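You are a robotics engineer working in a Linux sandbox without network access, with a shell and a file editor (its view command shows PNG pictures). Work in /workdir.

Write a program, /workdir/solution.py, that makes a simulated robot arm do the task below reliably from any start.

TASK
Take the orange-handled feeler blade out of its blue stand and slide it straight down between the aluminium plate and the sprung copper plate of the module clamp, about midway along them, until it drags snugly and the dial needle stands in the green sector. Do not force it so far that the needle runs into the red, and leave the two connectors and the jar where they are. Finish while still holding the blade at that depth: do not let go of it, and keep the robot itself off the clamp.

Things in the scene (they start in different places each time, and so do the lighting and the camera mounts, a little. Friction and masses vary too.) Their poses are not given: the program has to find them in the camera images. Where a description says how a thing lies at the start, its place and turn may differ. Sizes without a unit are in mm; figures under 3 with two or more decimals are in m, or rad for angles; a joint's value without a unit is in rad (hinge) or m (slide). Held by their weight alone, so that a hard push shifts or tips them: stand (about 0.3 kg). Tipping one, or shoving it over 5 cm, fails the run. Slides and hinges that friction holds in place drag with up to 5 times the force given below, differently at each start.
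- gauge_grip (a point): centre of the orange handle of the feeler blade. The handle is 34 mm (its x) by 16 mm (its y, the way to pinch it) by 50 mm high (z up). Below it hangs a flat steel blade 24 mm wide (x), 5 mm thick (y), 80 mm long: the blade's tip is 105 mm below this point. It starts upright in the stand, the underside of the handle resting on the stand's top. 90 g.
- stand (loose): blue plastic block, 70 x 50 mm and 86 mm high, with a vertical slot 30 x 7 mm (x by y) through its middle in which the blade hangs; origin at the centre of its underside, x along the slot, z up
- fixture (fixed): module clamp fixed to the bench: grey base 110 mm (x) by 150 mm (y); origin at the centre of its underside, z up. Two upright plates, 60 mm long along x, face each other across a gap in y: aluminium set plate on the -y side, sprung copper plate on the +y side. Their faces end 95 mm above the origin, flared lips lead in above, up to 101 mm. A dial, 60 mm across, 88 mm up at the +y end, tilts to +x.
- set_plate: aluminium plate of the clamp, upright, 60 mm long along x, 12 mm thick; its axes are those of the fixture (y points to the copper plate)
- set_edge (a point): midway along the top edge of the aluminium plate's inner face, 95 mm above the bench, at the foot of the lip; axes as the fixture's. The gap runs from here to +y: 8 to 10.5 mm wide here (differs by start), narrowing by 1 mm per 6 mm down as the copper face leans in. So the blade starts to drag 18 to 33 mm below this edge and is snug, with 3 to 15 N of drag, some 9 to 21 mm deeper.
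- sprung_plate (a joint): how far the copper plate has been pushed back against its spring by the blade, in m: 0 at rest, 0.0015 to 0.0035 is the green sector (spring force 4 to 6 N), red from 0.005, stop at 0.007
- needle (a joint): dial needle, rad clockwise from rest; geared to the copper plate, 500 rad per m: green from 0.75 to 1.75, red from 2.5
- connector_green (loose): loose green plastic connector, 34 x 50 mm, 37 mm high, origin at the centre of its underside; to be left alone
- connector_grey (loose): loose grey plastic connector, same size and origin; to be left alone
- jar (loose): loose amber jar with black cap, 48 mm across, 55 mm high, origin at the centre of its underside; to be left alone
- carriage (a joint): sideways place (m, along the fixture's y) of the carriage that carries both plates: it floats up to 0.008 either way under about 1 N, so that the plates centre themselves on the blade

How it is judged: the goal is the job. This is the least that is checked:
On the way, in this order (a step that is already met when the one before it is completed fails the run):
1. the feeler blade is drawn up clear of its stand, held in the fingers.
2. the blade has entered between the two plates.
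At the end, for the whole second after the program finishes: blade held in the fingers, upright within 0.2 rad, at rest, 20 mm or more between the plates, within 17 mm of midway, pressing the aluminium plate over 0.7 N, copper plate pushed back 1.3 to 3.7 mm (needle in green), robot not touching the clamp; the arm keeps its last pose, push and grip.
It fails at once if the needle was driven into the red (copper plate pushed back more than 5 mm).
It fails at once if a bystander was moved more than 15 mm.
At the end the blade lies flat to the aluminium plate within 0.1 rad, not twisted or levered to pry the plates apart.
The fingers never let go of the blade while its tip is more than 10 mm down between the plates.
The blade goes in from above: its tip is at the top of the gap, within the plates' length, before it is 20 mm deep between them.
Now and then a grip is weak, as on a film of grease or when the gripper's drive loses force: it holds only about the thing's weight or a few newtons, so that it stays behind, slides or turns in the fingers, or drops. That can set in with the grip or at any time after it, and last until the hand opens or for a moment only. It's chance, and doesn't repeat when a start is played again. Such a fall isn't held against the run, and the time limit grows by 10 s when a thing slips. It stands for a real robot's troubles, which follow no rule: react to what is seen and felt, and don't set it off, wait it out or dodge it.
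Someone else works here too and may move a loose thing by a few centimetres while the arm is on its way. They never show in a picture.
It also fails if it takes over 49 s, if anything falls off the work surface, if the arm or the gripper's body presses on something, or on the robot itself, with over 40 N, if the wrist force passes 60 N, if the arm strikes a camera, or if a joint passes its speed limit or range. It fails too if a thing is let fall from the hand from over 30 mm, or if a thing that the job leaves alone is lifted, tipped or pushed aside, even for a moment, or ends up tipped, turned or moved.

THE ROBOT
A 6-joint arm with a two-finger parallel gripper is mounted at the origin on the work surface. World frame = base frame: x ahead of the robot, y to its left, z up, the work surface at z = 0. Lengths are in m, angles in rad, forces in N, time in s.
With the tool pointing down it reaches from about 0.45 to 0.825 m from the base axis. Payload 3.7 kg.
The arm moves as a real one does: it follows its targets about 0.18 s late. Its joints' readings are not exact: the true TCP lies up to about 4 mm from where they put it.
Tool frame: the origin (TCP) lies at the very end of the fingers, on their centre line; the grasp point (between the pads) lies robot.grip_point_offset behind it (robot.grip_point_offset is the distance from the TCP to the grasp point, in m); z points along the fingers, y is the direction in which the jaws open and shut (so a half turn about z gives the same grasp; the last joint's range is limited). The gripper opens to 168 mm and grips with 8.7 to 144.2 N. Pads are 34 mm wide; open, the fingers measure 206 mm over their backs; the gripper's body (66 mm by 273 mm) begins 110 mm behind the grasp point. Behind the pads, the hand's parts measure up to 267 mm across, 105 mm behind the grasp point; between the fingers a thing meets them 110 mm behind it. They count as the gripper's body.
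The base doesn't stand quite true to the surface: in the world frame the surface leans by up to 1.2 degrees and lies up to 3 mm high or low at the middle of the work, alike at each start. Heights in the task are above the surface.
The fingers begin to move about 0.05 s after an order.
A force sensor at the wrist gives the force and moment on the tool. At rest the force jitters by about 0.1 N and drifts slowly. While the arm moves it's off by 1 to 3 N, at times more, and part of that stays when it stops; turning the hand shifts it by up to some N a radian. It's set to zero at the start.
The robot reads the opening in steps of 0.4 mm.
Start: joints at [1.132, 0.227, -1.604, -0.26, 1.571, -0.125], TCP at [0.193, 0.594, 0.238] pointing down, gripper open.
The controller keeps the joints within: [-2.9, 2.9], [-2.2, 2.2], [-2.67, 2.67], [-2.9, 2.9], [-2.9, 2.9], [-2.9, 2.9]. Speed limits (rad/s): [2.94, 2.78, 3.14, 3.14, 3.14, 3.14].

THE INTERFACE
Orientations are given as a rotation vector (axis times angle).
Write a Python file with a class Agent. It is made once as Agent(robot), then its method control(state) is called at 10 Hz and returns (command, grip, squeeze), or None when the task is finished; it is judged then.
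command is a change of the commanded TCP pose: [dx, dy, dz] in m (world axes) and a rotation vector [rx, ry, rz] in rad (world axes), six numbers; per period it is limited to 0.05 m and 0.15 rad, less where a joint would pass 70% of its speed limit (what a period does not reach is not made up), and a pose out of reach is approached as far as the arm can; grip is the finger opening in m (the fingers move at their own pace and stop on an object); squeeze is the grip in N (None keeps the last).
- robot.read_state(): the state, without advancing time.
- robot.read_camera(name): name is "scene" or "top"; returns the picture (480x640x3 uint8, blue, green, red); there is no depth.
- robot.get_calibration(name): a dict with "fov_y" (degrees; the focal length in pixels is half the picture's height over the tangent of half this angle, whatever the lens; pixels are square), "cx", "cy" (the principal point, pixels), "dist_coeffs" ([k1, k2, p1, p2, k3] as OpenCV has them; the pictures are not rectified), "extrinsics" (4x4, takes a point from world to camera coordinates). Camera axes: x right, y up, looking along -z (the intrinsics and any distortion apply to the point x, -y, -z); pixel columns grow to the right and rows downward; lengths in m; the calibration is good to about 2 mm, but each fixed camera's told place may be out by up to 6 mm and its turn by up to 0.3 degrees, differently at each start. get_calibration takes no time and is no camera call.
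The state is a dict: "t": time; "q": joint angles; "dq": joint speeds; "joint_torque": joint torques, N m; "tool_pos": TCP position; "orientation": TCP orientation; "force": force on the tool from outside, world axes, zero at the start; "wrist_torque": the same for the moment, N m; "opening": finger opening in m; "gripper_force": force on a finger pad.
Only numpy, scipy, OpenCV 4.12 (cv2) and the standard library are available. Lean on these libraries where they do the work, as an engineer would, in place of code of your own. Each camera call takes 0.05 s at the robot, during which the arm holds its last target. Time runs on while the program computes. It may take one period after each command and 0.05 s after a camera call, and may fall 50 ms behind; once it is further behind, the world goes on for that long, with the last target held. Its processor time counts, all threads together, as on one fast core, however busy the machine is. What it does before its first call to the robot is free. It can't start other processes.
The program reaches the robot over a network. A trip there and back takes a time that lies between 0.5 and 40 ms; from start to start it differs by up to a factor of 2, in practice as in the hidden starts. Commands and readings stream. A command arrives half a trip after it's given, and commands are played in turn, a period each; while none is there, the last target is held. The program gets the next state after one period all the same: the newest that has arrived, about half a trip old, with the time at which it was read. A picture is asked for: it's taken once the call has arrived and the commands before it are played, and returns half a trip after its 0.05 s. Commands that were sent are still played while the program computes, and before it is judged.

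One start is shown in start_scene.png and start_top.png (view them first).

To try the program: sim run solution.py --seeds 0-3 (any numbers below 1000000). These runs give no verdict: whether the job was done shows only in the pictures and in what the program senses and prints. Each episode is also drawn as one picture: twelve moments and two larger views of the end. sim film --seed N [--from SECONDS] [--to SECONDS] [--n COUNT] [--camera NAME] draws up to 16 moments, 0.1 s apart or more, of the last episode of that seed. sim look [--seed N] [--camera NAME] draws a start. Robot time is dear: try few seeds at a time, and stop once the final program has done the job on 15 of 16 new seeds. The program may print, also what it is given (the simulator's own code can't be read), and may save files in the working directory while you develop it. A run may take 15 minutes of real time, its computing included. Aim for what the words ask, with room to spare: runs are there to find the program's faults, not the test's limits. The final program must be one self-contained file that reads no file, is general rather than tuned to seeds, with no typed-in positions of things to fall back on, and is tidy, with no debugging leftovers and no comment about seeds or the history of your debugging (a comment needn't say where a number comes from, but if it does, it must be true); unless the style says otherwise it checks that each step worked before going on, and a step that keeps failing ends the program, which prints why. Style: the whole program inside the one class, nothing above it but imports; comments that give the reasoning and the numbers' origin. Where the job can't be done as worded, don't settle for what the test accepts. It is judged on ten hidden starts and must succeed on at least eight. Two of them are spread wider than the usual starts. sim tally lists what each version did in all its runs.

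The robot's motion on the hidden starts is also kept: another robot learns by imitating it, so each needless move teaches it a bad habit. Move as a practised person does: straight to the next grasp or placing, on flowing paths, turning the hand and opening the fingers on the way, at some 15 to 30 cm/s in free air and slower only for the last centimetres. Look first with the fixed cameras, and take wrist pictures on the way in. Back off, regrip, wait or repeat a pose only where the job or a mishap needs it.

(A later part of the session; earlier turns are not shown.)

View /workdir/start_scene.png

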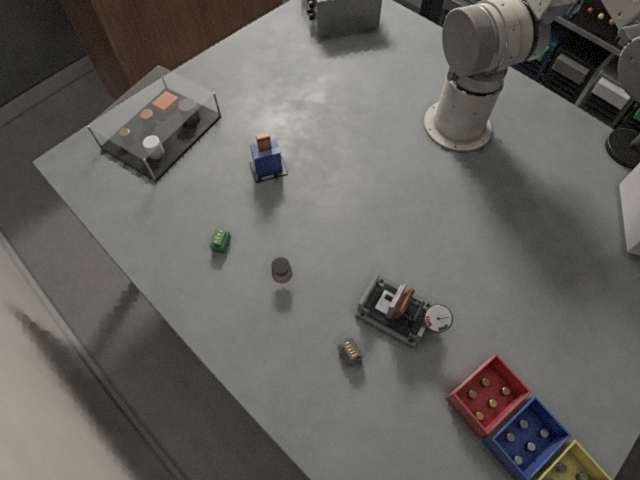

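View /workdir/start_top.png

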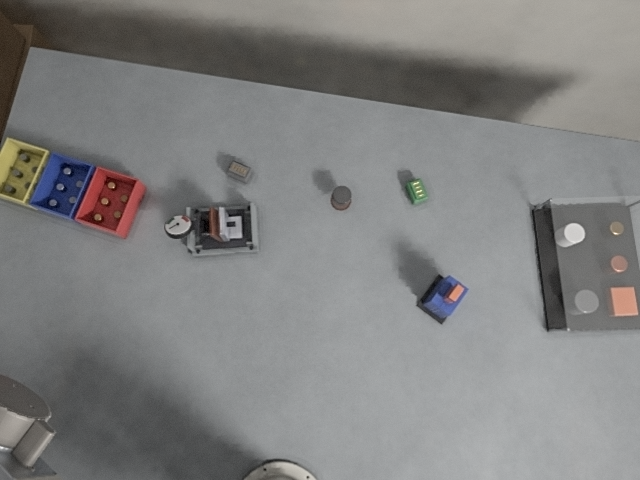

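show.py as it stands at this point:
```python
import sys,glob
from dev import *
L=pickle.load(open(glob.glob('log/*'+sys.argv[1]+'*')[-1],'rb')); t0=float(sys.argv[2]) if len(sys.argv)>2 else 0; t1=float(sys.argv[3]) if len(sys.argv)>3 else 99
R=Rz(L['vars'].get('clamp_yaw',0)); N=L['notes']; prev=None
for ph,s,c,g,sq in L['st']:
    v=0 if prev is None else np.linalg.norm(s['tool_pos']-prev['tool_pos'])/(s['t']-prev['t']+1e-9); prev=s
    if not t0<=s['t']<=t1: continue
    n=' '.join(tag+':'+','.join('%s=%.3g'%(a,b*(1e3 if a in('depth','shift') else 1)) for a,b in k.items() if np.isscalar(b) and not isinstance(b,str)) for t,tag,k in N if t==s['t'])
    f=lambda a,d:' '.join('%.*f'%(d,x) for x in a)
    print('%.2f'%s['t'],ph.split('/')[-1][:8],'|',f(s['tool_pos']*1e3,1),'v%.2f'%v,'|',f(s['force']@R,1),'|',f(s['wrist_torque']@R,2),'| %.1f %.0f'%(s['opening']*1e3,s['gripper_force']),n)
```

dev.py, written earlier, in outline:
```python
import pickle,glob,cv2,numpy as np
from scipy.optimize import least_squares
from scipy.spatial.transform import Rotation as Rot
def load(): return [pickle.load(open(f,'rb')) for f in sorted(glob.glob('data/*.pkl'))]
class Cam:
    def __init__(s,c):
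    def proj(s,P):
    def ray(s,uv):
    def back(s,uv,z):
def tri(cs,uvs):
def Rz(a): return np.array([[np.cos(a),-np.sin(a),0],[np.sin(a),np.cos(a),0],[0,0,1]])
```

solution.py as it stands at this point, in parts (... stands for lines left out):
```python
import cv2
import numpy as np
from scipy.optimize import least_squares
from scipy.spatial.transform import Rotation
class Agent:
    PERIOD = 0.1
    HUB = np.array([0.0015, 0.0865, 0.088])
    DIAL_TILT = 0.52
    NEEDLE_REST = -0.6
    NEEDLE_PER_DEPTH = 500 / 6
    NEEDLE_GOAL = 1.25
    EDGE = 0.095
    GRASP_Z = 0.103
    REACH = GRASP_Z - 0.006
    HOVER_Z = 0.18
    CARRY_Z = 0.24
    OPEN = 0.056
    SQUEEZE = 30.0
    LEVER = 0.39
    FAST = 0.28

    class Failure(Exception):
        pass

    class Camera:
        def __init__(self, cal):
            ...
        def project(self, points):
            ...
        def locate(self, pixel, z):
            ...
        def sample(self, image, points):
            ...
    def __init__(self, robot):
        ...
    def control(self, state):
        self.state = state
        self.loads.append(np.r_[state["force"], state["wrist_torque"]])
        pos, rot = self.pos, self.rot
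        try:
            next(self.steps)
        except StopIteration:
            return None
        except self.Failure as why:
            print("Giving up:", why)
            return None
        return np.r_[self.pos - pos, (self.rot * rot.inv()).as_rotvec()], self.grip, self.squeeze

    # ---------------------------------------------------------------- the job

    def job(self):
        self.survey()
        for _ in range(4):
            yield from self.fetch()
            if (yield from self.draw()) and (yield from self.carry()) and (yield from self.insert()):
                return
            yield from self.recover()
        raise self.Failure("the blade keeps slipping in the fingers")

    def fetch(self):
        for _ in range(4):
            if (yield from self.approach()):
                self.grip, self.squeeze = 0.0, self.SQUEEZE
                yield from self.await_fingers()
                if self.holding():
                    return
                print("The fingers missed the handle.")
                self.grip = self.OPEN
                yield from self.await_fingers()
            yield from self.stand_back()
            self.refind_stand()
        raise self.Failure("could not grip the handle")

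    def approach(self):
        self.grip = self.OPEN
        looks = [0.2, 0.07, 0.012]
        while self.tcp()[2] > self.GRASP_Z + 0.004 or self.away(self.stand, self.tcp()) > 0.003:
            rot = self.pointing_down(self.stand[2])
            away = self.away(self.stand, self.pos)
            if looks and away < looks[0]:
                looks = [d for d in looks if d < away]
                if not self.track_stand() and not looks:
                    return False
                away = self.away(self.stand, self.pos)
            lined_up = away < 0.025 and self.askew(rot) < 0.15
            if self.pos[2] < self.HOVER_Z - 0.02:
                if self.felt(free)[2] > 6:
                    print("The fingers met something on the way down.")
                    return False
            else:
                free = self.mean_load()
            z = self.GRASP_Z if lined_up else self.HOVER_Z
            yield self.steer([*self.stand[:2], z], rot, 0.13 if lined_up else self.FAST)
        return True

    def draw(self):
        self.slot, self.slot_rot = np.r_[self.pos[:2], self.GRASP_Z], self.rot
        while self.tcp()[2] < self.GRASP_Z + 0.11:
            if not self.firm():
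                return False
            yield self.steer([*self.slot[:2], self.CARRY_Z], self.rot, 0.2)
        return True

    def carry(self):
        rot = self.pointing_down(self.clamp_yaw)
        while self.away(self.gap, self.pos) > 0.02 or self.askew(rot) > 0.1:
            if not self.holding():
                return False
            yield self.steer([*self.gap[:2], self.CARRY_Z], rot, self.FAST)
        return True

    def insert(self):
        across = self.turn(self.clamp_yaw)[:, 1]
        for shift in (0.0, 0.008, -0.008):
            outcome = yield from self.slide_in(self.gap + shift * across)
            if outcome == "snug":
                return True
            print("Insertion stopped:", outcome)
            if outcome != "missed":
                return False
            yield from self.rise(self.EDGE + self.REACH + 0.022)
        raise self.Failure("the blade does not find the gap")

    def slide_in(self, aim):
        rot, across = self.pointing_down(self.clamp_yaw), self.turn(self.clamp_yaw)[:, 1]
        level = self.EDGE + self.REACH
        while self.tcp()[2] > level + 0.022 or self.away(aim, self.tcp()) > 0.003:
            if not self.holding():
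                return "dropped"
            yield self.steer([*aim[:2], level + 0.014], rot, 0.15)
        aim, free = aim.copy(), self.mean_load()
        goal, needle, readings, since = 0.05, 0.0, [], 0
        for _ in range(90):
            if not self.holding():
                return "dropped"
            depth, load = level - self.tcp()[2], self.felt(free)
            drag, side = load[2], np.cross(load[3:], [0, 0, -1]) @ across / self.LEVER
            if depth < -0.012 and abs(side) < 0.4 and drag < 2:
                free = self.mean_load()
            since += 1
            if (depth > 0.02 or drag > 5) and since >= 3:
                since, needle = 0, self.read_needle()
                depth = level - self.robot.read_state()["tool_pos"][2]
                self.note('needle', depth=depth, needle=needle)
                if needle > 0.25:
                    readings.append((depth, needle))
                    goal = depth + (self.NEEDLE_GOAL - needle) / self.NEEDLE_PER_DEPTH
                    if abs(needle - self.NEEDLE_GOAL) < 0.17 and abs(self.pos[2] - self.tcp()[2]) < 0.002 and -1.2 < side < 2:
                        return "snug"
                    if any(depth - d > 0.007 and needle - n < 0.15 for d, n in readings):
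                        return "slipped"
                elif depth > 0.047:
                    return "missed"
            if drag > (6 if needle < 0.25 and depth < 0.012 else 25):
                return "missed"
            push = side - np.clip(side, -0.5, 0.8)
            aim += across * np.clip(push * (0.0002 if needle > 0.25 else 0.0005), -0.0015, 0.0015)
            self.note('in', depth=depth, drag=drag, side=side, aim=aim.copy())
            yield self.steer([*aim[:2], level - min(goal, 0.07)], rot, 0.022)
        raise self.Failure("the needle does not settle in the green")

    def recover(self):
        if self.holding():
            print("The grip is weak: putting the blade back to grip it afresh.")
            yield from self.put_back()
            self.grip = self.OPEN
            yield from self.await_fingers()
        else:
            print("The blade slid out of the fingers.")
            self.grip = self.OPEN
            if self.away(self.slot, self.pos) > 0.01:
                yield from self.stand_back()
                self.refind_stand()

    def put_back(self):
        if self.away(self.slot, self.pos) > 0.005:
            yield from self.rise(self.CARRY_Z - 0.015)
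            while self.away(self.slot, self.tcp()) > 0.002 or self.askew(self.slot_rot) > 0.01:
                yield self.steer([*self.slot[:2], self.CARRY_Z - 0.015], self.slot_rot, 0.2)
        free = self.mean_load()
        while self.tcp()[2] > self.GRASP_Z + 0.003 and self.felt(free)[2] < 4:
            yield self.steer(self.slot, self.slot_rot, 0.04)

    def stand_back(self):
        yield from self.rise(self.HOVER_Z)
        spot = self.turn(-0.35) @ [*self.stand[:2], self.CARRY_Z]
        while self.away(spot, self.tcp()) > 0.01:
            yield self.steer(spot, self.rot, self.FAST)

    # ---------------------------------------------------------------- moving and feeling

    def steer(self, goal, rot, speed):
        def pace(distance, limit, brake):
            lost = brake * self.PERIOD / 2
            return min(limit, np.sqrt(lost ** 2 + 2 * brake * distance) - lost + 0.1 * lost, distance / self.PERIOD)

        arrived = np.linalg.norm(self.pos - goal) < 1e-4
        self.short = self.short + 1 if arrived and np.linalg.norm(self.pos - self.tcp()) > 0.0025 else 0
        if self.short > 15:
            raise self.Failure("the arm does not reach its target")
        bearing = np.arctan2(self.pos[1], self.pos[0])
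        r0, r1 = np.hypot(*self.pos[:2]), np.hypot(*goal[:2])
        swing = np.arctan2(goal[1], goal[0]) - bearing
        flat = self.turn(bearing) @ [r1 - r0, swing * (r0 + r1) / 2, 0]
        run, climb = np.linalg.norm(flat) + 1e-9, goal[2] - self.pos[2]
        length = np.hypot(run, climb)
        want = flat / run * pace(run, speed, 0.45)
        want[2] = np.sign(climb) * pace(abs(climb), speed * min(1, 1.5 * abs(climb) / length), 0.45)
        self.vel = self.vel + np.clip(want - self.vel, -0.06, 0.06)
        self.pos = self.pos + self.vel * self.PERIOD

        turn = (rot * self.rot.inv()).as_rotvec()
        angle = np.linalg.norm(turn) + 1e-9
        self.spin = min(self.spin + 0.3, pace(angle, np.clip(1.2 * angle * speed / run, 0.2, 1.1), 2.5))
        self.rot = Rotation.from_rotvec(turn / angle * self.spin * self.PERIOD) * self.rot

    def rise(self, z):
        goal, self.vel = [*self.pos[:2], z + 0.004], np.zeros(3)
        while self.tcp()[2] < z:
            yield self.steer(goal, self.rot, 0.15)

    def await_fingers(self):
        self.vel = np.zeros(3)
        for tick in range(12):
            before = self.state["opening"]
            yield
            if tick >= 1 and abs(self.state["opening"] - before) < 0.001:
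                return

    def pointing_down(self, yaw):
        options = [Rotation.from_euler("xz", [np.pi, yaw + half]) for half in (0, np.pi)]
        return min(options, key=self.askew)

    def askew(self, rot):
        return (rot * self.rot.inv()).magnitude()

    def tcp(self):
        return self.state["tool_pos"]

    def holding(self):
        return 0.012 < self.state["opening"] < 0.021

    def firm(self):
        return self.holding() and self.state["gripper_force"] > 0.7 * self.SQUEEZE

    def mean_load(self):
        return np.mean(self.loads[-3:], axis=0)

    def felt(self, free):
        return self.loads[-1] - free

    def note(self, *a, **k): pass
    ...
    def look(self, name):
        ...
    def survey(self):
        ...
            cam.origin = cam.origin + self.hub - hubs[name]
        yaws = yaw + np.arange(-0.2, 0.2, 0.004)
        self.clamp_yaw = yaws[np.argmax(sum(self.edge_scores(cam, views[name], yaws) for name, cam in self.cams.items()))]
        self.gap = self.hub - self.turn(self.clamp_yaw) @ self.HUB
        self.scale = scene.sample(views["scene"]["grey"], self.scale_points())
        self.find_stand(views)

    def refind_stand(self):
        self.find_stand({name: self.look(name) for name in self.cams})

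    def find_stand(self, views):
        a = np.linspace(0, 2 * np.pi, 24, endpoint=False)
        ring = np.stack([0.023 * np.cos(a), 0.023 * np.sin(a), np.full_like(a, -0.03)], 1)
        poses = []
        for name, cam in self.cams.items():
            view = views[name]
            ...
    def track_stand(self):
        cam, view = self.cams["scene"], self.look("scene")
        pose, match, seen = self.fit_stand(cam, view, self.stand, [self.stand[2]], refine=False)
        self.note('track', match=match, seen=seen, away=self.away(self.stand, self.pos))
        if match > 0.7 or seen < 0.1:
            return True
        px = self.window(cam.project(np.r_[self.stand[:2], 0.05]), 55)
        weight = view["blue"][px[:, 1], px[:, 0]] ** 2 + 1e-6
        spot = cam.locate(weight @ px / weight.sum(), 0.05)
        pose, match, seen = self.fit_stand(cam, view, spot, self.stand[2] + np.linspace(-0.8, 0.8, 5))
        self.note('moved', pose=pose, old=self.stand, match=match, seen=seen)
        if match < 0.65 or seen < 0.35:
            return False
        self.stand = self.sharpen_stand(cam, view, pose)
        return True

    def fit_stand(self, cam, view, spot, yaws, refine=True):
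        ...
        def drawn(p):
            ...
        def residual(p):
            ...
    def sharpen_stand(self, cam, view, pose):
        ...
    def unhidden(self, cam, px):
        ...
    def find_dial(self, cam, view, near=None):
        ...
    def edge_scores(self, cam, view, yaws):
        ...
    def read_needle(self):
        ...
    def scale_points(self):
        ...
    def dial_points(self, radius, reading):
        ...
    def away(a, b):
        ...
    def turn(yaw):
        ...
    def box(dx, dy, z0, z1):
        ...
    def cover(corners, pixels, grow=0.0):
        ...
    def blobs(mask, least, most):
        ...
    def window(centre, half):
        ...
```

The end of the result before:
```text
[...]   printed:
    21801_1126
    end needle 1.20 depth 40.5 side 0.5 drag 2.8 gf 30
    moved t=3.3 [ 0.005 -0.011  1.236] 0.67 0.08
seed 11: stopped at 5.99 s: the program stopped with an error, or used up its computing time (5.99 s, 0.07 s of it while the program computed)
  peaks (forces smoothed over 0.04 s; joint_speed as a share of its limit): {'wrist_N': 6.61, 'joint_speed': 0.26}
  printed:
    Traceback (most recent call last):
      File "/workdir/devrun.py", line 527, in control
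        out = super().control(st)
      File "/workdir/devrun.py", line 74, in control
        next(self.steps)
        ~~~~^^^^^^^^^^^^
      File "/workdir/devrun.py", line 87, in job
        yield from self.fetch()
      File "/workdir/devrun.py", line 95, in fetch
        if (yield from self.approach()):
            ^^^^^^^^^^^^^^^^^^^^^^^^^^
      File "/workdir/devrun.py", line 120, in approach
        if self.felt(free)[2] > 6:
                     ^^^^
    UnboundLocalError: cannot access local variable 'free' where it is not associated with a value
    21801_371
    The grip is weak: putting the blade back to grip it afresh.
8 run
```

```bash
cd /workdir; python3 show.py 21790_6866 2 | cut -c1-190;  python3 show.py 21790_949 9 | cut -c1-190; python3 show.py 21790_2939 7.5| cut -c1-190; python3 - <<'E'
from dev import *
L=pickle.load(open('log/21790_6866.pkl','rb'))
for ph,s,c,g,sq in L['st'][-35::2]: print(ph,s['q'],s['tool_pos'],c)
E
```

View /workdir/pics/film_32_5.png

```bash
cd /workdir; ls pics
```

```text
2.07 approach | 531.4 320.5 194.4 v0.28 | 1.6 0.3 1.5 | 0.02 -0.02 0.00 | 56.1 0 
2.17 approach | 545.5 296.3 192.5 v0.28 | 0.1 0.1 0.8 | -0.00 0.01 -0.01 | 56.1 0 
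2.27 approach | 558.4 271.5 190.8 v0.28 | -0.5 -1.0 0.2 | -0.02 -0.02 0.00 | 56.1 0 track:match=0.859,seen=1,away=0.193
2.42 approach | 573.8 237.1 188.5 v0.25 | -0.8 -3.3 -0.1 | -0.10 0.00 -0.03 | 56.1 0 
2.52 approach | 581.6 217.3 187.4 v0.21 | -0.7 -0.2 -0.3 | 0.09 0.08 -0.02 | 56.1 0 
2.62 approach | 589.9 193.4 186.2 v0.25 | -0.1 0.6 0.4 | 0.02 0.02 -0.01 | 56.1 0 
2.72 approach | 597.6 166.9 184.9 v0.28 | 0.1 0.2 0.4 | -0.03 -0.01 -0.02 | 56.1 0 
2.82 approach | 604.1 139.8 183.7 v0.28 | 1.5 -1.6 1.1 | -0.05 -0.03 -0.01 | 56.1 0 track:match=0.866,seen=0.889,away=0.0567
2.97 approach | 610.3 104.8 182.2 v0.24 | 1.9 -2.7 0.7 | -0.17 -0.06 0.01 | 56.1 0 
3.07 approach | 612.3 87.7 181.1 v0.17 | -0.3 -1.2 -0.6 | -0.01 -0.00 -0.02 | 56.1 0 
3.17 approach | 613.8 71.0 180.2 v0.17 | 0.2 -2.5 1.1 | -0.12 0.02 -0.03 | 56.1 0 track:match=0.859,seen=0.193,away=0.0084
3.33 approach | 615.1 51.7 176.5 v0.12 | -0.9 -2.4 2.1 | -0.19 0.04 -0.03 | 56.1 0 
3.42 approach | 615.8 45.6 169.9 v0.09 | -1.3 -2.3 1.2 | -0.13 -0.00 -0.02 | 56.1 0 
3.52 approach | 615.2 42.0 157.9 v0.13 | -0.3 -1.3 -0.3 | -0.13 0.04 -0.02 | 56.1 0 
3.62 approach | 614.7 40.5 144.6 v0.13 | -1.0 -1.6 -0.8 | -0.11 0.01 -0.02 | 56.1 0 
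3.73 approach | 614.5 40.1 131.6 v0.13 | 0.5 -0.3 -0.6 | -0.05 0.02 -0.02 | 56.1 0 
3.83 approach | 614.2 40.1 119.3 v0.12 | -0.2 -1.6 -1.4 | -0.07 0.02 -0.01 | 56.1 0 
3.92 approach | 613.7 40.1 109.6 v0.10 | -0.8 -1.4 -1.7 | -0.04 0.03 -0.02 | 56.1 0 
4.03 approach | 613.8 39.8 105.0 v0.05 | 0.4 -1.2 -0.8 | -0.08 0.03 -0.01 | 56.1 0 
4.12 await_fi | 614.6 39.5 104.6 v0.01 | -0.3 -1.1 -0.1 | -0.08 -0.00 -0.01 | 52.7 0 
4.33 await_fi | 615.1 39.3 104.9 v0.00 | -0.2 -1.2 -0.0 | -0.06 0.02 -0.02 | 23.6 0 
4.42 await_fi | 615.0 39.3 104.7 v0.00 | 0.3 -1.4 -0.1 | -0.11 -0.01 -0.01 | 16.1 30 
4.53 await_fi | 615.1 39.3 104.6 v0.00 | -1.7 -1.4 5.4 | -0.11 0.46 -0.01 | 16.1 30 
4.62 draw | 615.1 39.3 104.6 v0.00 | -0.0 -1.0 6.5 | -0.12 0.10 -0.01 | 16.1 30 
4.72 draw | 613.2 39.5 105.2 v0.02 | -0.1 -0.9 -3.2 | 0.01 -0.00 -0.00 | 16.1 30 
4.83 draw | 612.7 39.6 112.7 v0.08 | -1.2 -0.4 -4.5 | 0.03 -0.00 -0.02 | 16.1 30 
4.92 draw | 613.6 39.5 127.7 v0.15 | -0.7 -0.3 -3.5 | -0.04 0.03 -0.02 | 16.1 30 
5.03 draw | 614.4 39.5 146.3 v0.19 | -0.8 0.2 -2.0 | -0.02 -0.00 -0.00 | 16.1 30 
5.12 draw | 614.9 39.4 166.3 v0.20 | 0.9 -0.1 -0.6 | -0.04 0.01 -0.01 | 16.1 30 
5.22 draw | 615.1 39.4 186.3 v0.20 | -0.0 -1.5 -0.4 | -0.08 0.02 -0.01 | 16.1 30 
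5.33 draw | 615.4 39.4 205.1 v0.19 | 0.9 -0.4 -0.6 | -0.06 0.02 0.01 | 16.1 30 
5.42 draw | 615.5 39.4 220.7 v0.16 | -0.7 -1.2 -0.8 | -0.05 0.04 -0.03 | 16.1 30 
5.53 carry | 615.2 39.1 231.7 v0.11 | 0.8 -0.0 0.3 | 0.05 -0.05 -0.01 | 16.1 30 
5.62 carry | 612.2 36.2 236.9 v0.07 | -0.4 0.2 -1.3 | 0.11 0.07 -0.03 | 16.1 30 
5.72 carry | 607.9 28.0 239.6 v0.10 | 0.2 2.4 0.0 | 0.15 0.02 -0.01 | 16.1 30 
5.83 carry | 602.6 14.0 240.5 v0.15 | -0.4 -0.3 1.5 | 0.13 0.04 0.00 | 16.1 30 
5.92 carry | 596.5 -5.7 240.5 v0.21 | -1.0 -0.7 -0.8 | 0.09 0.03 -0.04 | 16.1 30 
6.03 carry | 590.0 -29.2 240.7 v0.24 | 0.1 -4.6 -1.7 | -0.34 -0.01 -0.01 | 16.1 30 
6.12 carry | 584.3 -45.9 241.1 v0.18 | -0.1 -3.3 -1.2 | -0.37 -0.01 -0.03 | 16.1 30 
6.22 carry | 579.2 -52.1 240.8 v0.08 | -0.2 -1.5 -1.0 | -0.02 -0.02 -0.02 | 16.1 30 
6.33 carry | 573.2 -55.2 240.2 v0.07 | -0.9 -1.2 -1.0 | 0.06 -0.04 -0.03 | 16.1 30 
6.42 carry | 565.9 -58.1 240.2 v0.08 | 0.6 -0.7 -2.0 | 0.20 -0.05 -0.01 | 16.1 30 
6.53 carry | 557.3 -61.2 240.5 v0.09 | 1.0 -1.6 -2.2 | 0.21 -0.05 -0.02 | 16.1 30 
6.62 carry | 547.5 -64.0 240.9 v0.10 | 0.9 -0.2 -1.1 | 0.23 -0.02 -0.01 | 16.1 30 
6.72 carry | 537.6 -65.9 241.3 v0.10 | -0.6 -2.3 0.2 | 0.25 0.02 -0.01 | 16.1 30 
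6.83 carry | 528.4 -66.9 241.6 v0.09 | -0.7 -1.0 -1.8 | 0.39 0.04 -0.01 | 16.1 30 
6.92 slide_in | 520.5 -68.3 241.5 v0.08 | -0.9 -0.6 -1.1 | 0.42 0.06 -0.03 | 16.1 30 
7.03 slide_in | 514.5 -70.5 238.7 v0.07 | 0.1 -0.9 0.1 | 0.37 0.08 -0.04 | 16.1 30 
7.12 slide_in | 510.3 -72.8 230.4 v0.10 | -1.3 -2.2 -0.3 | 0.35 0.05 -0.02 | 16.1 30 
7.22 slide_in | 507.8 -73.8 220.0 v0.11 | -0.5 -1.6 -1.1 | 0.40 0.02 -0.02 | 16.1 30 
7.33 slide_in | 506.7 -73.9 211.4 v0.09 | -0.4 -1.1 -1.5 | 0.42 0.00 -0.03 | 16.1 30 
7.42 slide_in | 506.5 -73.9 207.5 v0.04 | -0.2 -1.3 -1.8 | 0.43 -0.00 -0.03 | 16.1 30 
7.53 slide_in | 507.0 -74.0 207.2 v0.01 | -0.3 -1.0 -0.8 | 0.42 -0.01 -0.02 | 16.1 30 
7.62 slide_in | 507.2 -74.1 207.2 v0.00 | -0.2 -0.9 -1.2 | 0.43 -0.01 -0.02 | 16.1 30 
7.72 slide_in | 507.1 -74.1 207.0 v0.00 | -0.3 -1.1 -1.4 | 0.43 0.01 -0.03 | 16.1 30 
7.83 slide_in | 507.0 -74.1 206.9 v0.00 | -0.3 -0.9 -1.2 | 0.42 0.01 -0.04 | 16.1 30 
7.92 slide_in | 507.0 -74.1 206.9 v0.00 | -0.2 -1.1 -1.3 | 0.42 -0.00 -0.03 | 16.1 30 
8.03 slide_in | 507.0 -74.1 207.0 v0.00 | -0.1 -0.7 -1.1 | 0.42 0.01 -0.02 | 16.1 30 
8.12 slide_in | 507.0 -74.1 207.0 v0.00 | -0.3 -1.0 -1.3 | 0.43 0.00 -0.04 | 16.1 30 
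8.22 slide_in | 507.0 -74.1 207.0 v0.00 | -0.3 -0.9 -1.2 | 0.43 0.01 -0.04 | 16.1 30 
8.32 slide_in | 506.9 -74.1 207.0 v0.00 | -0.5 -0.9 -1.0 | 0.43 0.01 -0.03 | 16.1 30 
8.43 slide_in | 506.9 -74.1 207.0 v0.00 | -0.2 -0.9 -1.5 | 0.44 0.01 -0.03 | 16.1 30 
8.53 slide_in | 506.9 -74.1 207.0 v0.00 | -0.2 -0.9 -1.2 | 0.43 -0.00 -0.03 | 16.1 30 
8.62 slide_in | 506.9 -74.1 207.0 v0.00 | -0.3 -0.8 -1.3 | 0.44 -0.00 -0.04 | 16.1 30 
8.72 slide_in | 506.9 -74.1 207.0 v0.00 | -0.3 -0.9 -1.3 | 0.43 -0.00 -0.04 | 16.1 30 
8.82 slide_in | 506.9 -74.1 207.0 v0.00 | -0.4 -1.0 -1.1 | 0.43 0.01 -0.03 | 16.1 30 
9.03 slide_in | 533.4 146.1 193.0 v0.02 | 1.2 -0.9 -0.4 | -0.04 -0.01 0.05 | 16.1 30 in:depth=-0.991,drag=0.254,side=-0.00254
9.12 slide_in | 533.3 146.1 190.8 v0.02 | 0.9 -1.3 -0.8 | -0.03 -0.02 0.06 | 16.1 30 in:depth=1.22,drag=-0.194,side=0.0182
9.22 slide_in | 533.3 146.1 188.6 v0.02 | 1.0 -2.3 -0.7 | -0.06 -0.01 0.07 | 16.1 30 in:depth=3.44,drag=-0.0513,side=-0.0547
9.32 slide_in | 533.3 146.1 186.4 v0.02 | 1.3 -1.8 -1.0 | -0.05 -0.02 0.05 | 16.1 30 in:depth=5.64,drag=-0.347,side=-0.0384
9.43 slide_in | 533.3 146.1 184.2 v0.02 | 1.3 -1.8 -1.0 | -0.06 -0.01 0.06 | 16.1 30 in:depth=7.84,drag=-0.33,side=-0.0675
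9.53 slide_in | 533.3 146.1 182.0 v0.02 | 0.6 -1.6 -0.9 | -0.05 -0.01 0.05 | 16.1 30 in:depth=10,drag=-0.29,side=-0.0484
9.62 slide_in | 533.3 146.1 179.8 v0.02 | 0.7 -1.7 -0.7 | -0.05 -0.01 0.06 | 16.1 30 in:depth=12.2,drag=-0.0132,side=-0.0357
9.72 slide_in | 533.3 146.0 177.6 v0.02 | 0.3 -1.9 -0.9 | -0.31 -0.00 0.04 | 15.7 30 in:depth=14.4,drag=-0.263,side=-0.71
9.82 slide_in | 533.4 145.8 175.4 v0.02 | 0.6 -3.2 -0.1 | -0.65 0.00 0.05 | 15.7 30 in:depth=16.6,drag=0.588,side=-1.57
9.93 slide_in | 533.4 145.7 173.2 v0.02 | -0.0 -3.2 0.3 | -0.89 0.00 0.01 | 15.7 30 in:depth=18.8,drag=0.896,side=-2.2
10.03 slide_in | 533.3 145.7 171.0 v0.02 | 0.8 -3.2 0.5 | -0.85 -0.01 0.02 | 15.7 30 read:shift=1.21e-14,like=0.996,dark=0.259 needle:depth=22.2,needle=0.25 in:depth=22.2,drag=1.1,side=-2.09
10.18 slide_in | 533.1 145.4 168.1 v0.02 | 0.7 -1.4 1.4 | -0.09 0.03 -0.00 | 15.7 30 in:depth=23.9,drag=2.04,side=-0.144
10.28 slide_in | 533.3 145.2 166.6 v0.01 | 0.7 -0.5 1.8 | 0.27 0.03 -0.01 | 16.1 30 in:depth=25.4,drag=2.41,side=0.78
10.38 slide_in | 533.4 145.1 164.7 v0.02 | 0.2 0.2 1.6 | 0.56 -0.01 -0.04 | 16.1 30 read:shift=1.21e-14,like=0.99,dark=0.251 needle:depth=28.4,needle=0.775 in:depth=28.4,drag=2.22,side=1.54
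10.53 slide_in | 533.2 145.0 161.6 v0.02 | 1.1 2.3 2.0 | 0.98 -0.04 -0.04 | 16.1 30 in:depth=30.4,drag=2.63,side=2.6
10.63 slide_in | 533.2 145.0 160.1 v0.01 | 0.5 1.6 2.5 | 0.97 -0.02 -0.05 | 16.1 30 in:depth=31.9,drag=3.11,side=2.59
10.73 slide_in | 533.1 145.0 159.2 v0.01 | 0.4 1.8 2.1 | 0.96 0.02 -0.06 | 16.1 30 read:shift=1.21e-14,like=0.99,dark=0.272 needle:depth=33,needle=1.25 in:depth=33,drag=2.76,side=2.56
10.88 slide_in | 533.2 145.0 158.9 v0.00 | -0.1 1.9 2.1 | 0.97 0.18 -0.06 | 16.1 30 in:depth=33.1,drag=2.72,side=2.58
10.98 slide_in | 533.2 145.0 158.9 v0.00 | 0.2 1.6 2.4 | 0.89 -0.05 -0.04 | 16.1 30 in:depth=33.1,drag=3.05,side=2.36
11.08 slide_in | 532.9 145.1 158.8 v0.00 | 2.2 1.0 -0.6 | 0.73 -0.68 -0.04 | 16.1 30 read:shift=-0.25,like=0.99,dark=0.283 needle:depth=33.1,needle=1.28
7.53 slide_in | 396.2 -220.7 202.1 v0.02 | -0.2 -1.3 -0.7 | -0.01 0.02 -0.02 | 16.1 30 in:depth=-10.1,drag=-0.0456,side=-0.00491
7.62 slide_in | 396.4 -220.5 199.8 v0.02 | 0.3 1.5 1.0 | 0.78 0.02 -0.03 | 16.1 30 in:depth=-7.75,drag=1.66,side=2.01
7.72 slide_in | 396.8 -220.1 197.6 v0.02 | 0.1 3.3 2.7 | 1.56 -0.01 -0.01 | 16.1 30 in:depth=-5.61,drag=3.38,side=4.01
7.83 slide_in | 396.6 -220.0 195.3 v0.02 | 0.4 2.0 -1.5 | 1.11 -0.05 -0.03 | 16.1 30 in:depth=-3.3,drag=-0.851,side=2.87
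7.92 slide_in | 396.0 -219.6 192.6 v0.03 | -0.5 0.6 -1.0 | 0.65 -0.00 -0.03 | 16.1 30 in:depth=-0.608,drag=-0.328,side=1.69
8.03 slide_in | 396.0 -219.1 190.6 v0.02 | 0.2 -1.6 -0.4 | -0.02 -0.00 -0.02 | 16.1 30 in:depth=1.36,drag=0.31,side=-0.0376
8.12 slide_in | 396.3 -218.3 188.6 v0.02 | -0.5 -0.9 -0.8 | 0.01 0.01 -0.01 | 16.1 30 in:depth=3.37,drag=-0.147,side=0.0506
8.22 slide_in | 396.4 -217.9 186.4 v0.02 | 0.5 -1.1 -1.0 | -0.01 -0.00 -0.01 | 16.1 30 in:depth=5.57,drag=-0.355,side=-0.0132
8.32 slide_in | 396.5 -217.8 184.2 v0.02 | -0.1 -2.3 -0.8 | -0.36 0.00 -0.02 | 16.1 30 in:depth=7.8,drag=-0.0824,side=-0.908
8.43 slide_in | 396.6 -217.9 182.1 v0.02 | -0.4 -3.0 -0.1 | -0.83 0.01 -0.02 | 16.1 30 in:depth=9.87,drag=0.608,side=-2.12
8.53 slide_in | 396.6 -217.9 180.0 v0.02 | -0.3 -3.8 0.4 | -1.09 0.02 -0.04 | 16.1 30 in:depth=12,drag=1.1,side=-2.78
8.62 slide_in | 396.7 -218.1 177.8 v0.02 | -0.1 -3.7 0.6 | -1.12 0.01 -0.03 | 16.1 30 in:depth=14.2,drag=1.25,side=-2.85
8.72 slide_in | 396.4 -218.8 175.4 v0.02 | 0.4 -3.0 -0.2 | -0.73 0.01 -0.03 | 16.1 30 in:depth=16.6,drag=0.489,side=-1.86
8.82 slide_in | 396.4 -219.5 173.1 v0.02 | -0.0 -0.8 0.4 | -0.05 0.06 -0.06 | 16.1 30 in:depth=18.9,drag=1.05,side=-0.108
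8.93 slide_in | 396.5 -219.9 170.8 v0.02 | -0.3 1.2 1.3 | 0.80 0.02 -0.10 | 16.1 30 read:shift=-0.75,like=0.982,dark=0.214 needle:depth=22.3,needle=0.475 in:depth=22.3,drag=2.01,side=2.07
9.07 slide_in | 396.4 -220.1 167.8 v0.02 | -0.2 3.4 1.9 | 1.28 0.02 -0.11 | 16.1 30 in:depth=24.2,drag=2.6,side=3.31
9.18 slide_in | 396.6 -220.2 166.4 v0.01 | 0.1 3.0 2.0 | 1.29 0.04 -0.12 | 16.1 30 in:depth=25.6,drag=2.66,side=3.32
9.28 slide_in | 396.4 -220.4 164.5 v0.02 | 0.1 2.4 1.7 | 1.22 -0.08 -0.13 | 16.1 30 read:shift=-1.5,like=0.971,dark=0.213 needle:depth=28.5,needle=1.05 in:depth=28.5,drag=2.4,side=3.14
9.43 slide_in | 396.0 -220.3 162.0 v0.02 | 0.3 1.6 1.7 | 0.91 -0.22 -0.13 | 16.1 30 in:depth=30,drag=2.37,side=2.34
9.53 slide_in | 395.9 -220.2 161.7 v0.00 | 0.2 0.4 1.6 | 0.52 -0.25 -0.10 | 16.1 30 in:depth=30.3,drag=2.28,side=1.35
9.62 slide_in | 395.9 -220.0 161.7 v0.00 | 0.5 -0.7 1.5 | 0.03 -0.38 -0.09 | 16.1 30 read:shift=-1.5,like=0.964,dark=0.2 needle:depth=30.3,needle=1.25
draw [-0.0637  0.2168 -1.6742 -0.3216  1.5724 -2.5352] [0.6155 0.0394 0.2207] [0.6145 0.0389 0.2372]
carry [-0.0694  0.1935 -1.6497 -0.2724  1.5724 -2.5628] [0.6122 0.0362 0.2369] [0.6039 0.0209 0.2394]
carry [-0.1073  0.1604 -1.6773 -0.2663  1.5724 -2.6782] [0.6026 0.014  0.2405] [ 0.592  -0.0211  0.2396]
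carry [-0.1818  0.1264 -1.7144 -0.2676  1.5707 -2.8334] [ 0.59   -0.0292  0.2407] [ 0.576  -0.0748  0.2397]
carry [-0.2097  0.1027 -1.7409 -0.2702  1.5439 -2.8899] [ 0.5792 -0.0521  0.2408] [ 0.5547 -0.1265  0.2398]
carry [-0.2043  0.0714 -1.7775 -0.2739  1.5067 -2.8979] [ 0.5659 -0.0581  0.2402] [ 0.5281 -0.1758  0.2399]
carry [-0.2006  0.0221 -1.8304 -0.2779  1.4697 -2.8989] [ 0.5475 -0.064   0.2409] [ 0.5    -0.2167  0.24  ]
carry [-0.1958 -0.0321 -1.8859 -0.2801  1.4403 -2.899 ] [ 0.5284 -0.0669  0.2416] [ 0.4797 -0.2407  0.24  ]
insert/insert/slide_in [-0.1988 -0.0699 -1.9351 -0.2939  1.4251 -2.899 ] [ 0.5145 -0.0705  0.2387] [ 0.4708 -0.2497  0.222 ]
insert/insert/slide_in [-0.2049 -0.0672 -1.9915 -0.35    1.4206 -2.899 ] [ 0.5078 -0.0738  0.22  ] [ 0.4708 -0.2497  0.2063]
insert/insert/slide_in [-0.2054 -0.0536 -2.0171 -0.3854  1.4201 -2.899 ] [ 0.5065 -0.0739  0.2075] [ 0.4708 -0.2497  0.206 ]
insert/insert/slide_in [-0.2054 -0.0531 -2.02   -0.3919  1.4199 -2.899 ] [ 0.5072 -0.0741  0.2072] [ 0.4708 -0.2497  0.206 ]
insert/insert/slide_in [-0.2054 -0.0531 -2.0208 -0.3926  1.4199 -2.899 ] [ 0.507  -0.0741  0.2069] [ 0.4708 -0.2497  0.206 ]
insert/insert/slide_in [-0.2056 -0.0534 -2.021  -0.3927  1.4199 -2.899 ] [ 0.507  -0.0741  0.207 ] [ 0.4708 -0.2497  0.206 ]
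insert/insert/slide_in [-0.2056 -0.0535 -2.0211 -0.3927  1.4199 -2.899 ] [ 0.507  -0.0741  0.207 ] [ 0.4708 -0.2497  0.206 ]
insert/insert/slide_in [-0.2056 -0.0536 -2.0212 -0.3927  1.4199 -2.899 ] [ 0.5069 -0.0741  0.207 ] [ 0.4708 -0.2497  0.206 ]
insert/insert/slide_in [-0.2056 -0.0536 -2.0212 -0.3927  1.4199 -2.899 ] [ 0.5069 -0.0741  0.207 ] [ 0.4708 -0.2497  0.206 ]
insert/insert/slide_in [-0.2056 -0.0536 -2.0212 -0.3927  1.4199 -2.899 ] [ 0.5069 -0.0741  0.207 ] [ 0.4708 -0.2497  0.206 ]
```

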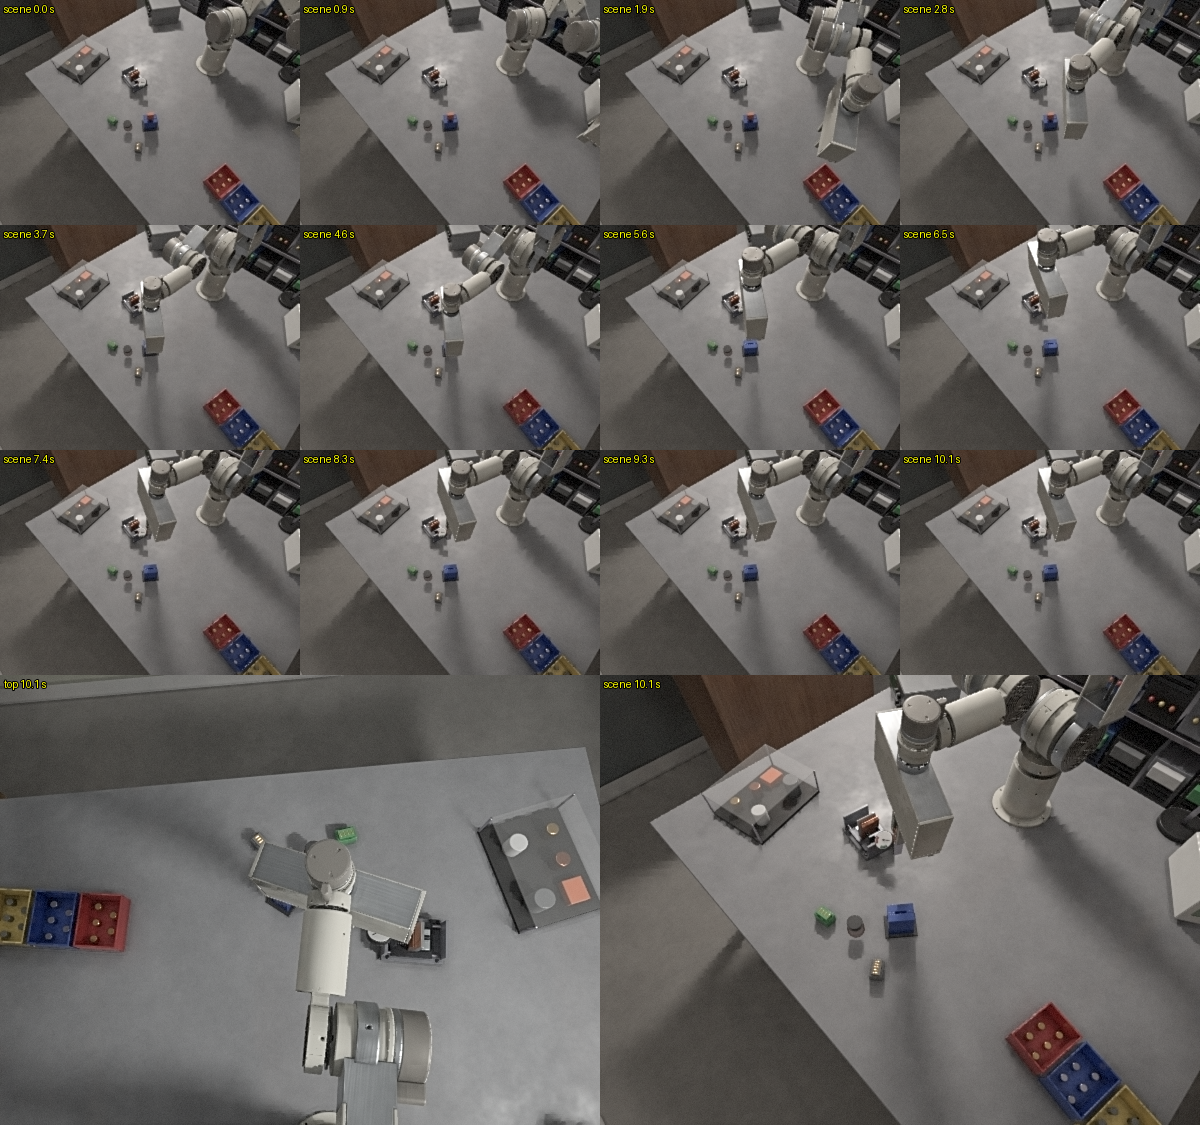

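```text
all_scene.png
all_top.png
film_20_0.png
film_20_1.png
film_20_2.png
film_20_3.png
film_24_0.png
film_24_1.png
film_24_2.png
film_24_3.png
film_32_10.png
film_32_11.png
film_32_4.png
film_32_5.png
film_32_6.png
film_32_7.png
film_32_8.png
film_32_9.png
look_1.png
sweep.png
u.png
v.png
v_scene.png
v_top.png
z_scene.png
z_stand.png
z_top.png
```

```bash
cd /workdir; python3 - <<'E'
s=open('solution.py').read()
a=s.index("    def job(self):"); b=s.index("    # ---------------------------------------------------------------- moving and feeling")
s=s[:a]+'''    def job(self):
        self.survey()
        for _ in range(4):
            yield from self.fetch()
            if (yield from self.draw()) and (yield from self.carry()) and (yield from self.insert()):
                return
            yield from self.recover()
        raise self.Failure("the blade keeps slipping in the fingers")

    def fetch(self):
        for _ in range(3):
            if (yield from self.approach()):
                if (yield from self.pinch()):
                    return
                print("The fingers missed the handle.")
                yield from self.release()
            yield from self.stand_back()
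        raise self.Failure("could not grip the handle")

    def approach(self):
        looks, free = [0.2, 0.09, 0.012], self.mean_load()
        while self.tcp()[2] > self.GRASP_Z + 0.005 or self.away(self.stand, self.tcp()) > 0.003:
            away = self.away(self.stand, self.pos)
            if looks and away < looks[0]:
                looks = [d for d in looks if d < away]
                if not self.track_stand() and not looks:
                    print("The stand has moved and the hand hides it.")
                    return False
                if self.away(self.stand, self.pos) > max(away, 0.025) and not looks:
                    looks = [0.012]
            if self.pos[2] > self.HOVER_Z - 0.02:
                free = self.mean_load()
            elif self.felt(free)[2] > 8:
                print("The fingers met something on the way down.")
                return False
            rot = self.pointing_down(self.stand[2], self.stand)
            if self.away(self.stand, self.pos) < 0.02 and self.askew(rot) < 0.15:
                yield self.steer([*self.stand[:2], self.GRASP_Z], rot, 0.13)
            else:
                yield self.steer([*self.stand[:2], self.HOVER_Z], rot, self.FAST)
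        return True

    def draw(self):
        self.slot, self.slot_rot = self.pos.copy(), self.rot
        self.level = self.EDGE + self.tcp()[2] - self.TIP_IN_STAND
        while self.tcp()[2] < self.GRASP_Z + 0.11:
            if not self.firm():
                return False
            yield self.steer([*self.slot[:2], self.CARRY_Z], self.rot, 0.2)
        return True

    def carry(self):
        rot = self.pointing_down(self.clamp_yaw, self.gap)
        while self.away(self.gap, self.pos) > 0.02 or self.askew(rot) > 0.1:
            if not self.holding():
                return False
            if not self.firm():
                self.squeeze = self.TIGHT
            yield self.steer([*self.gap[:2], self.CARRY_Z], rot, self.FAST)
        return True

    def insert(self):
        across = self.turn(self.clamp_yaw)[:, 1]
        shifts = [0.0, 0.008, -0.008]
        for _ in range(5):
            outcome = yield from self.slide_in(self.gap + shifts[0] * across)
            if outcome == "snug":
                return True
            print("Sliding in stopped:", outcome)
            if outcome != "dropped":
                yield from self.rise(self.level + 0.022)
            if not self.holding():
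                if not (yield from self.retake()):
                    return False
            elif outcome == "slipped":
                return False
            else:
                shifts.pop(0)
                if not shifts:
                    break
        raise self.Failure("the blade does not find the gap")

    def slide_in(self, aim):
        rot, across = self.pointing_down(self.clamp_yaw, self.gap), self.turn(self.clamp_yaw)[:, 1]
        while self.tcp()[2] > self.level + 0.022 or self.away(aim, self.tcp()) > 0.003:
            if not self.holding():
                return "dropped"
            yield self.steer([*aim[:2], self.level + 0.014], rot, 0.15)
        aim, free = aim.copy(), self.mean_load()
        goal, needle, readings, since = 0.05, 0.0, [], 0
        for _ in range(90):
            if not self.holding():
                return "dropped"
            depth, load = self.level - self.tcp()[2], self.felt(free)
            drag, side = load[2], np.cross(load[3:], [0, 0, -1]) @ across / self.LEVER
            if depth < -0.011 and abs(side) < 0.4 and drag < 2:
                free = self.mean_load()
            since += 1
            if (depth > 0.018 and since >= 3) or (drag > 6 and not readings):
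                since, needle = 0, self.read_needle()
                depth = self.level - self.robot.read_state()["tool_pos"][2]
                self.note('needle', depth=depth, needle=needle)
                if needle > 0.3:
                    goal = min(depth + (self.NEEDLE_GOAL - needle) / self.NEEDLE_PER_DEPTH, 0.07)
                    still = abs(self.pos[2] - self.tcp()[2]) < 0.002
                    if abs(needle - self.NEEDLE_GOAL) < 0.2 and still and -1.2 < side < 4:
                        return "snug"
                    if depth > 0.068 or any(depth - d > 0.007 and needle - n < 0.15 for d, n in readings):
                        if self.squeeze == self.TIGHT:
                            return "slipped"
                        self.squeeze, readings = self.TIGHT, []
                    readings.append((depth, needle))
                elif depth > 0.047:
                    return "slipped" if (self.mean_load(6) - free)[2] > 0.6 else "missed"
                elif drag > 6 and depth < 0.012:
                    return "blocked"
            if drag > 25:
                return "blocked"
            push = side - np.clip(side, -0.5, 1.0)
            aim += across * np.clip(push * (0.0002 if depth > 0.012 else 0.0005), -0.0015, 0.0015)
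            self.note('in', depth=depth, drag=drag, side=side, aim=aim.copy())
            yield self.steer([*aim[:2], self.level - goal], rot, 0.022)
        raise self.Failure("the needle does not settle in the green")

    def retake(self):
        yield from self.release()
        goal = [*self.gap[:2], self.level - 0.028]
        while np.linalg.norm(self.tcp() - goal) > 0.003:
            yield self.steer(goal, self.rot, 0.08)
        if not (yield from self.pinch()):
            return False
        yield from self.rise(self.level + 0.022)
        return True

    def recover(self):
        if self.holding():
            print("The grip is weak: gripping the blade afresh in its stand.")
            yield from self.put_back()
        else:
            print("The blade slid out of the fingers.")
        yield from self.release()
        if self.away(self.slot, self.pos) > 0.01:
            yield from self.stand_back()

    def put_back(self):
        above = self.CARRY_Z - 0.02
        if self.away(self.slot, self.pos) > 0.01:
            yield from self.rise(above)
            while self.away(self.slot, self.tcp()) > 0.002 or self.askew(self.slot_rot) > 0.005:
                if not self.holding():
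                    return
                yield self.steer([*self.slot[:2], above], self.slot_rot, 0.2)
            floor = self.slot[2] - 0.008
        else:
            floor = self.slot[2]
        self.squeeze = self.LIGHT
        across = self.slot_rot.as_matrix()[:, 1]
        for shift in (0, 0.0015, -0.0015, 0.003, -0.003):
            aim = self.slot + shift * across
            for _ in range(3):
                yield self.steer([*aim[:2], self.pos[2]], self.slot_rot, 0.05)
            free = self.mean_load(2)
            while self.holding() and self.tcp()[2] > floor + 0.003:
                entering = self.tcp()[2] > self.slot[2] + 0.045
                self.note('pb', fz=(self.mean_load(2) - free)[2], shift=shift)
                if (self.mean_load(2) - free)[2] > (1.4 if entering else 4):
                    break
                yield self.steer([*aim[:2], floor], self.slot_rot, 0.025 if entering else 0.04)
            if not self.holding() or self.tcp()[2] < self.slot[2] + 0.035:
                self.pos[2] = max(self.pos[2], self.tcp()[2] - 0.001)
                return
            yield from self.rise(self.tcp()[2] + 0.01)
        raise self.Failure("the blade does not go back into its stand")

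    def stand_back(self):
        yield from self.rise(self.HOVER_Z)
        spot = self.turn(-0.3) @ [*self.stand[:2], self.CARRY_Z]
        while self.away(spot, self.tcp()) > 0.01:
            yield self.steer(spot, self.rot, self.FAST)
        self.find_stand({name: self.look(name) for name in self.cams})

'''+s[b:]
a=s.index("    def await_fingers(self):"); b=s.index("    def askew(")
s=s[:a]+'''    def pinch(self):
        self.grip, self.squeeze, self.vel = 0.0, self.SQUEEZE, np.zeros(3)
        for _ in range(10):
            yield
            if self.firm() or self.state["opening"] < 0.01:
                break
        return self.holding()

    def release(self):
        self.grip, self.squeeze, self.vel = self.OPEN, self.SQUEEZE, np.zeros(3)
        for _ in range(10):
            yield
            if self.state["opening"] > self.OPEN - 0.01:
                return
        raise self.Failure("the fingers do not open")

    def pointing_down(self, yaw, place):
        easy = (np.arctan2(place[1], place[0]) + np.arctan2(self.gap[1], self.gap[0])) / 2
        return Rotation.from_euler("xz", [np.pi, easy + (yaw - easy + np.pi / 2) % np.pi - np.pi / 2])

'''+s[b:]
s=s.replace('''    def mean_load(self):
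        return np.mean(self.loads[-3:], axis=0)''','''    def mean_load(self, count=3):
        return np.mean(self.loads[-count:], axis=0)''')
s=s.replace('''    def refind_stand(self):
        self.find_stand({name: self.look(name) for name in self.cams})

''','')
s=s.replace("    REACH = GRASP_Z - 0.006\n","    TIP_IN_STAND = 0.006\n").replace("    SQUEEZE = 30.0\n","    LIGHT, SQUEEZE, TIGHT = 12.0, 28.0, 120.0\n")
s=s.replace("pos, rot = self.pos, self.rot\n","pos, rot = self.pos.copy(), self.rot\n")
s=s.replace("if match > 0.7 or seen < 0.1:","if match > 0.68 or seen < 0.1:")
open('solution.py','w').write(s)
E
sed -i "s/endswith('await_fingers')/endswith('pinch')/" extra1.txt
sed -i "s/if out is None or np.linalg.norm(st\['force'\]) > 25: s.save()/if out is None or np.linalg.norm(st['force']) > 25 or len(s.log['st'])%100==0: s.save()/" wrap.txt
cat > extra2.txt <<'E'
    # fault injection: mode chosen per start
    def survey(s):
        super().survey()
        import json
        modes = json.load(open('/workdir/modes.json'))
        s.mode = modes.get(s.id.split('_')[1], 'none'); print('mode', s.mode)
        ax = s.turn(s.clamp_yaw)[:, 1]
        if s.mode.startswith('gap'): s.gap = s.gap + ax * float(s.mode[3:]) / 1e3
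        if s.mode.startswith('stand'):
            s.stand[:2] += s.turn(s.stand[2])[:2, 1] * float(s.mode[5:]) / 1e3; s.track_stand = lambda: True
        if s.mode.startswith('moved'):
            s.stand += [0.02, -0.025, 0.3]
    def slide_in(s, aim):
        r = yield from super().slide_in(aim)
        if s.mode == 'slip' and not getattr(s, 'once', 0): s.once = 1; return 'slipped'
        if s.mode == 'leave' and not getattr(s, 'once', 0):
            s.once = 1
            yield from s.release(); yield from s.rise(s.level + .022); s.grip = 0
            for _ in range(5): yield
            return 'dropped'
        return r
    def hook(s, st):
        m = getattr(s, 'mode', '')
        if m == 'weak' and s.phase == 'draw' and st['tool_pos'][2] > .14 and not getattr(s, 'once', 0):
            s.once = 1; st = dict(st, gripper_force=10.)
        return st
E
echo '{"2102":"gap12","4508":"gap-13","6540":"slip","1920":"weak","6866":"stand9","949":"slip"}' > modes.json
cat solution.py wrap.txt extra2.txt > devrun.py; sim run devrun.py --seeds 0-3,5,6 | grep -v drawn
```

```text
seed 0: ran (19.9 s, 0.06 s of it while the program computed)
  peaks (forces smoothed over 0.04 s; joint_speed as a share of its limit): {'wrist_N': 26.43, 'joint_speed': 0.31}
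  printed:
    21909_2102
    mode gap12
    Sliding in stopped: blocked
    Sliding in stopped: missed
    end needle 1.28 depth 49.0 side 1.5 drag 3.6 gf 28
    moved t=3.3 [ 0.003 -0.009  1.22 ] 0.74 0.14
seed 1: ran (12.48 s, 0.06 s of it while the program computed)
  peaks (forces smoothed over 0.04 s; joint_speed as a share of its limit): {'wrist_N': 6.24, 'joint_speed': 0.36}
  printed:
    21909_4508
    mode gap-13
    Sliding in stopped: blocked
    end needle 1.25 depth 36.7 side 1.3 drag 3.3 gf 28
seed 2: ran (25.35 s, 0.06 s of it while the program computed)
  peaks (forces smoothed over 0.04 s; joint_speed as a share of its limit): {'wrist_N': 35.23, 'joint_speed': 0.23}
  printed:
    21909_6540
    mode slip
    Sliding in stopped: slipped
    The grip is weak: gripping the blade afresh in its stand.
    end needle 1.28 depth 42.2 side 0.6 drag 3.5 gf 28
seed 3: ran (15.97 s, 0.06 s of it while the program computed)
  peaks (forces smoothed over 0.04 s; joint_speed as a share of its limit): {'wrist_N': 6.57, 'joint_speed': 0.49}
  printed:
    21909_1920
    mode weak
    The grip is weak: gripping the blade afresh in its stand.
    end needle 1.30 depth 39.2 side 1.9 drag 3.0 gf 28
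seed 5: ran (13.17 s, 0.05 s of it while the program computed)
  peaks (forces smoothed over 0.04 s; joint_speed as a share of its limit): {'wrist_N': 10.21, 'joint_speed': 0.28}
  printed:
    21919_6866
    mode stand9
    The grip is weak: gripping the blade afresh in its stand.
    end needle 1.28 depth 36.2 side 2.1 drag 2.9 gf 28
seed 6: ran (26.32 s, 0.05 s of it while the program computed)
  peaks (forces smoothed over 0.04 s; joint_speed as a share of its limit): {'wrist_N': 32.59, 'joint_speed': 0.21}
  printed:
    21922_949
    mode slip
    Sliding in stopped: slipped
    The grip is weak: gripping the blade afresh in its stand.
    end needle 1.28 depth 36.5 side 1.2 drag 3.3 gf 28
6 run
```

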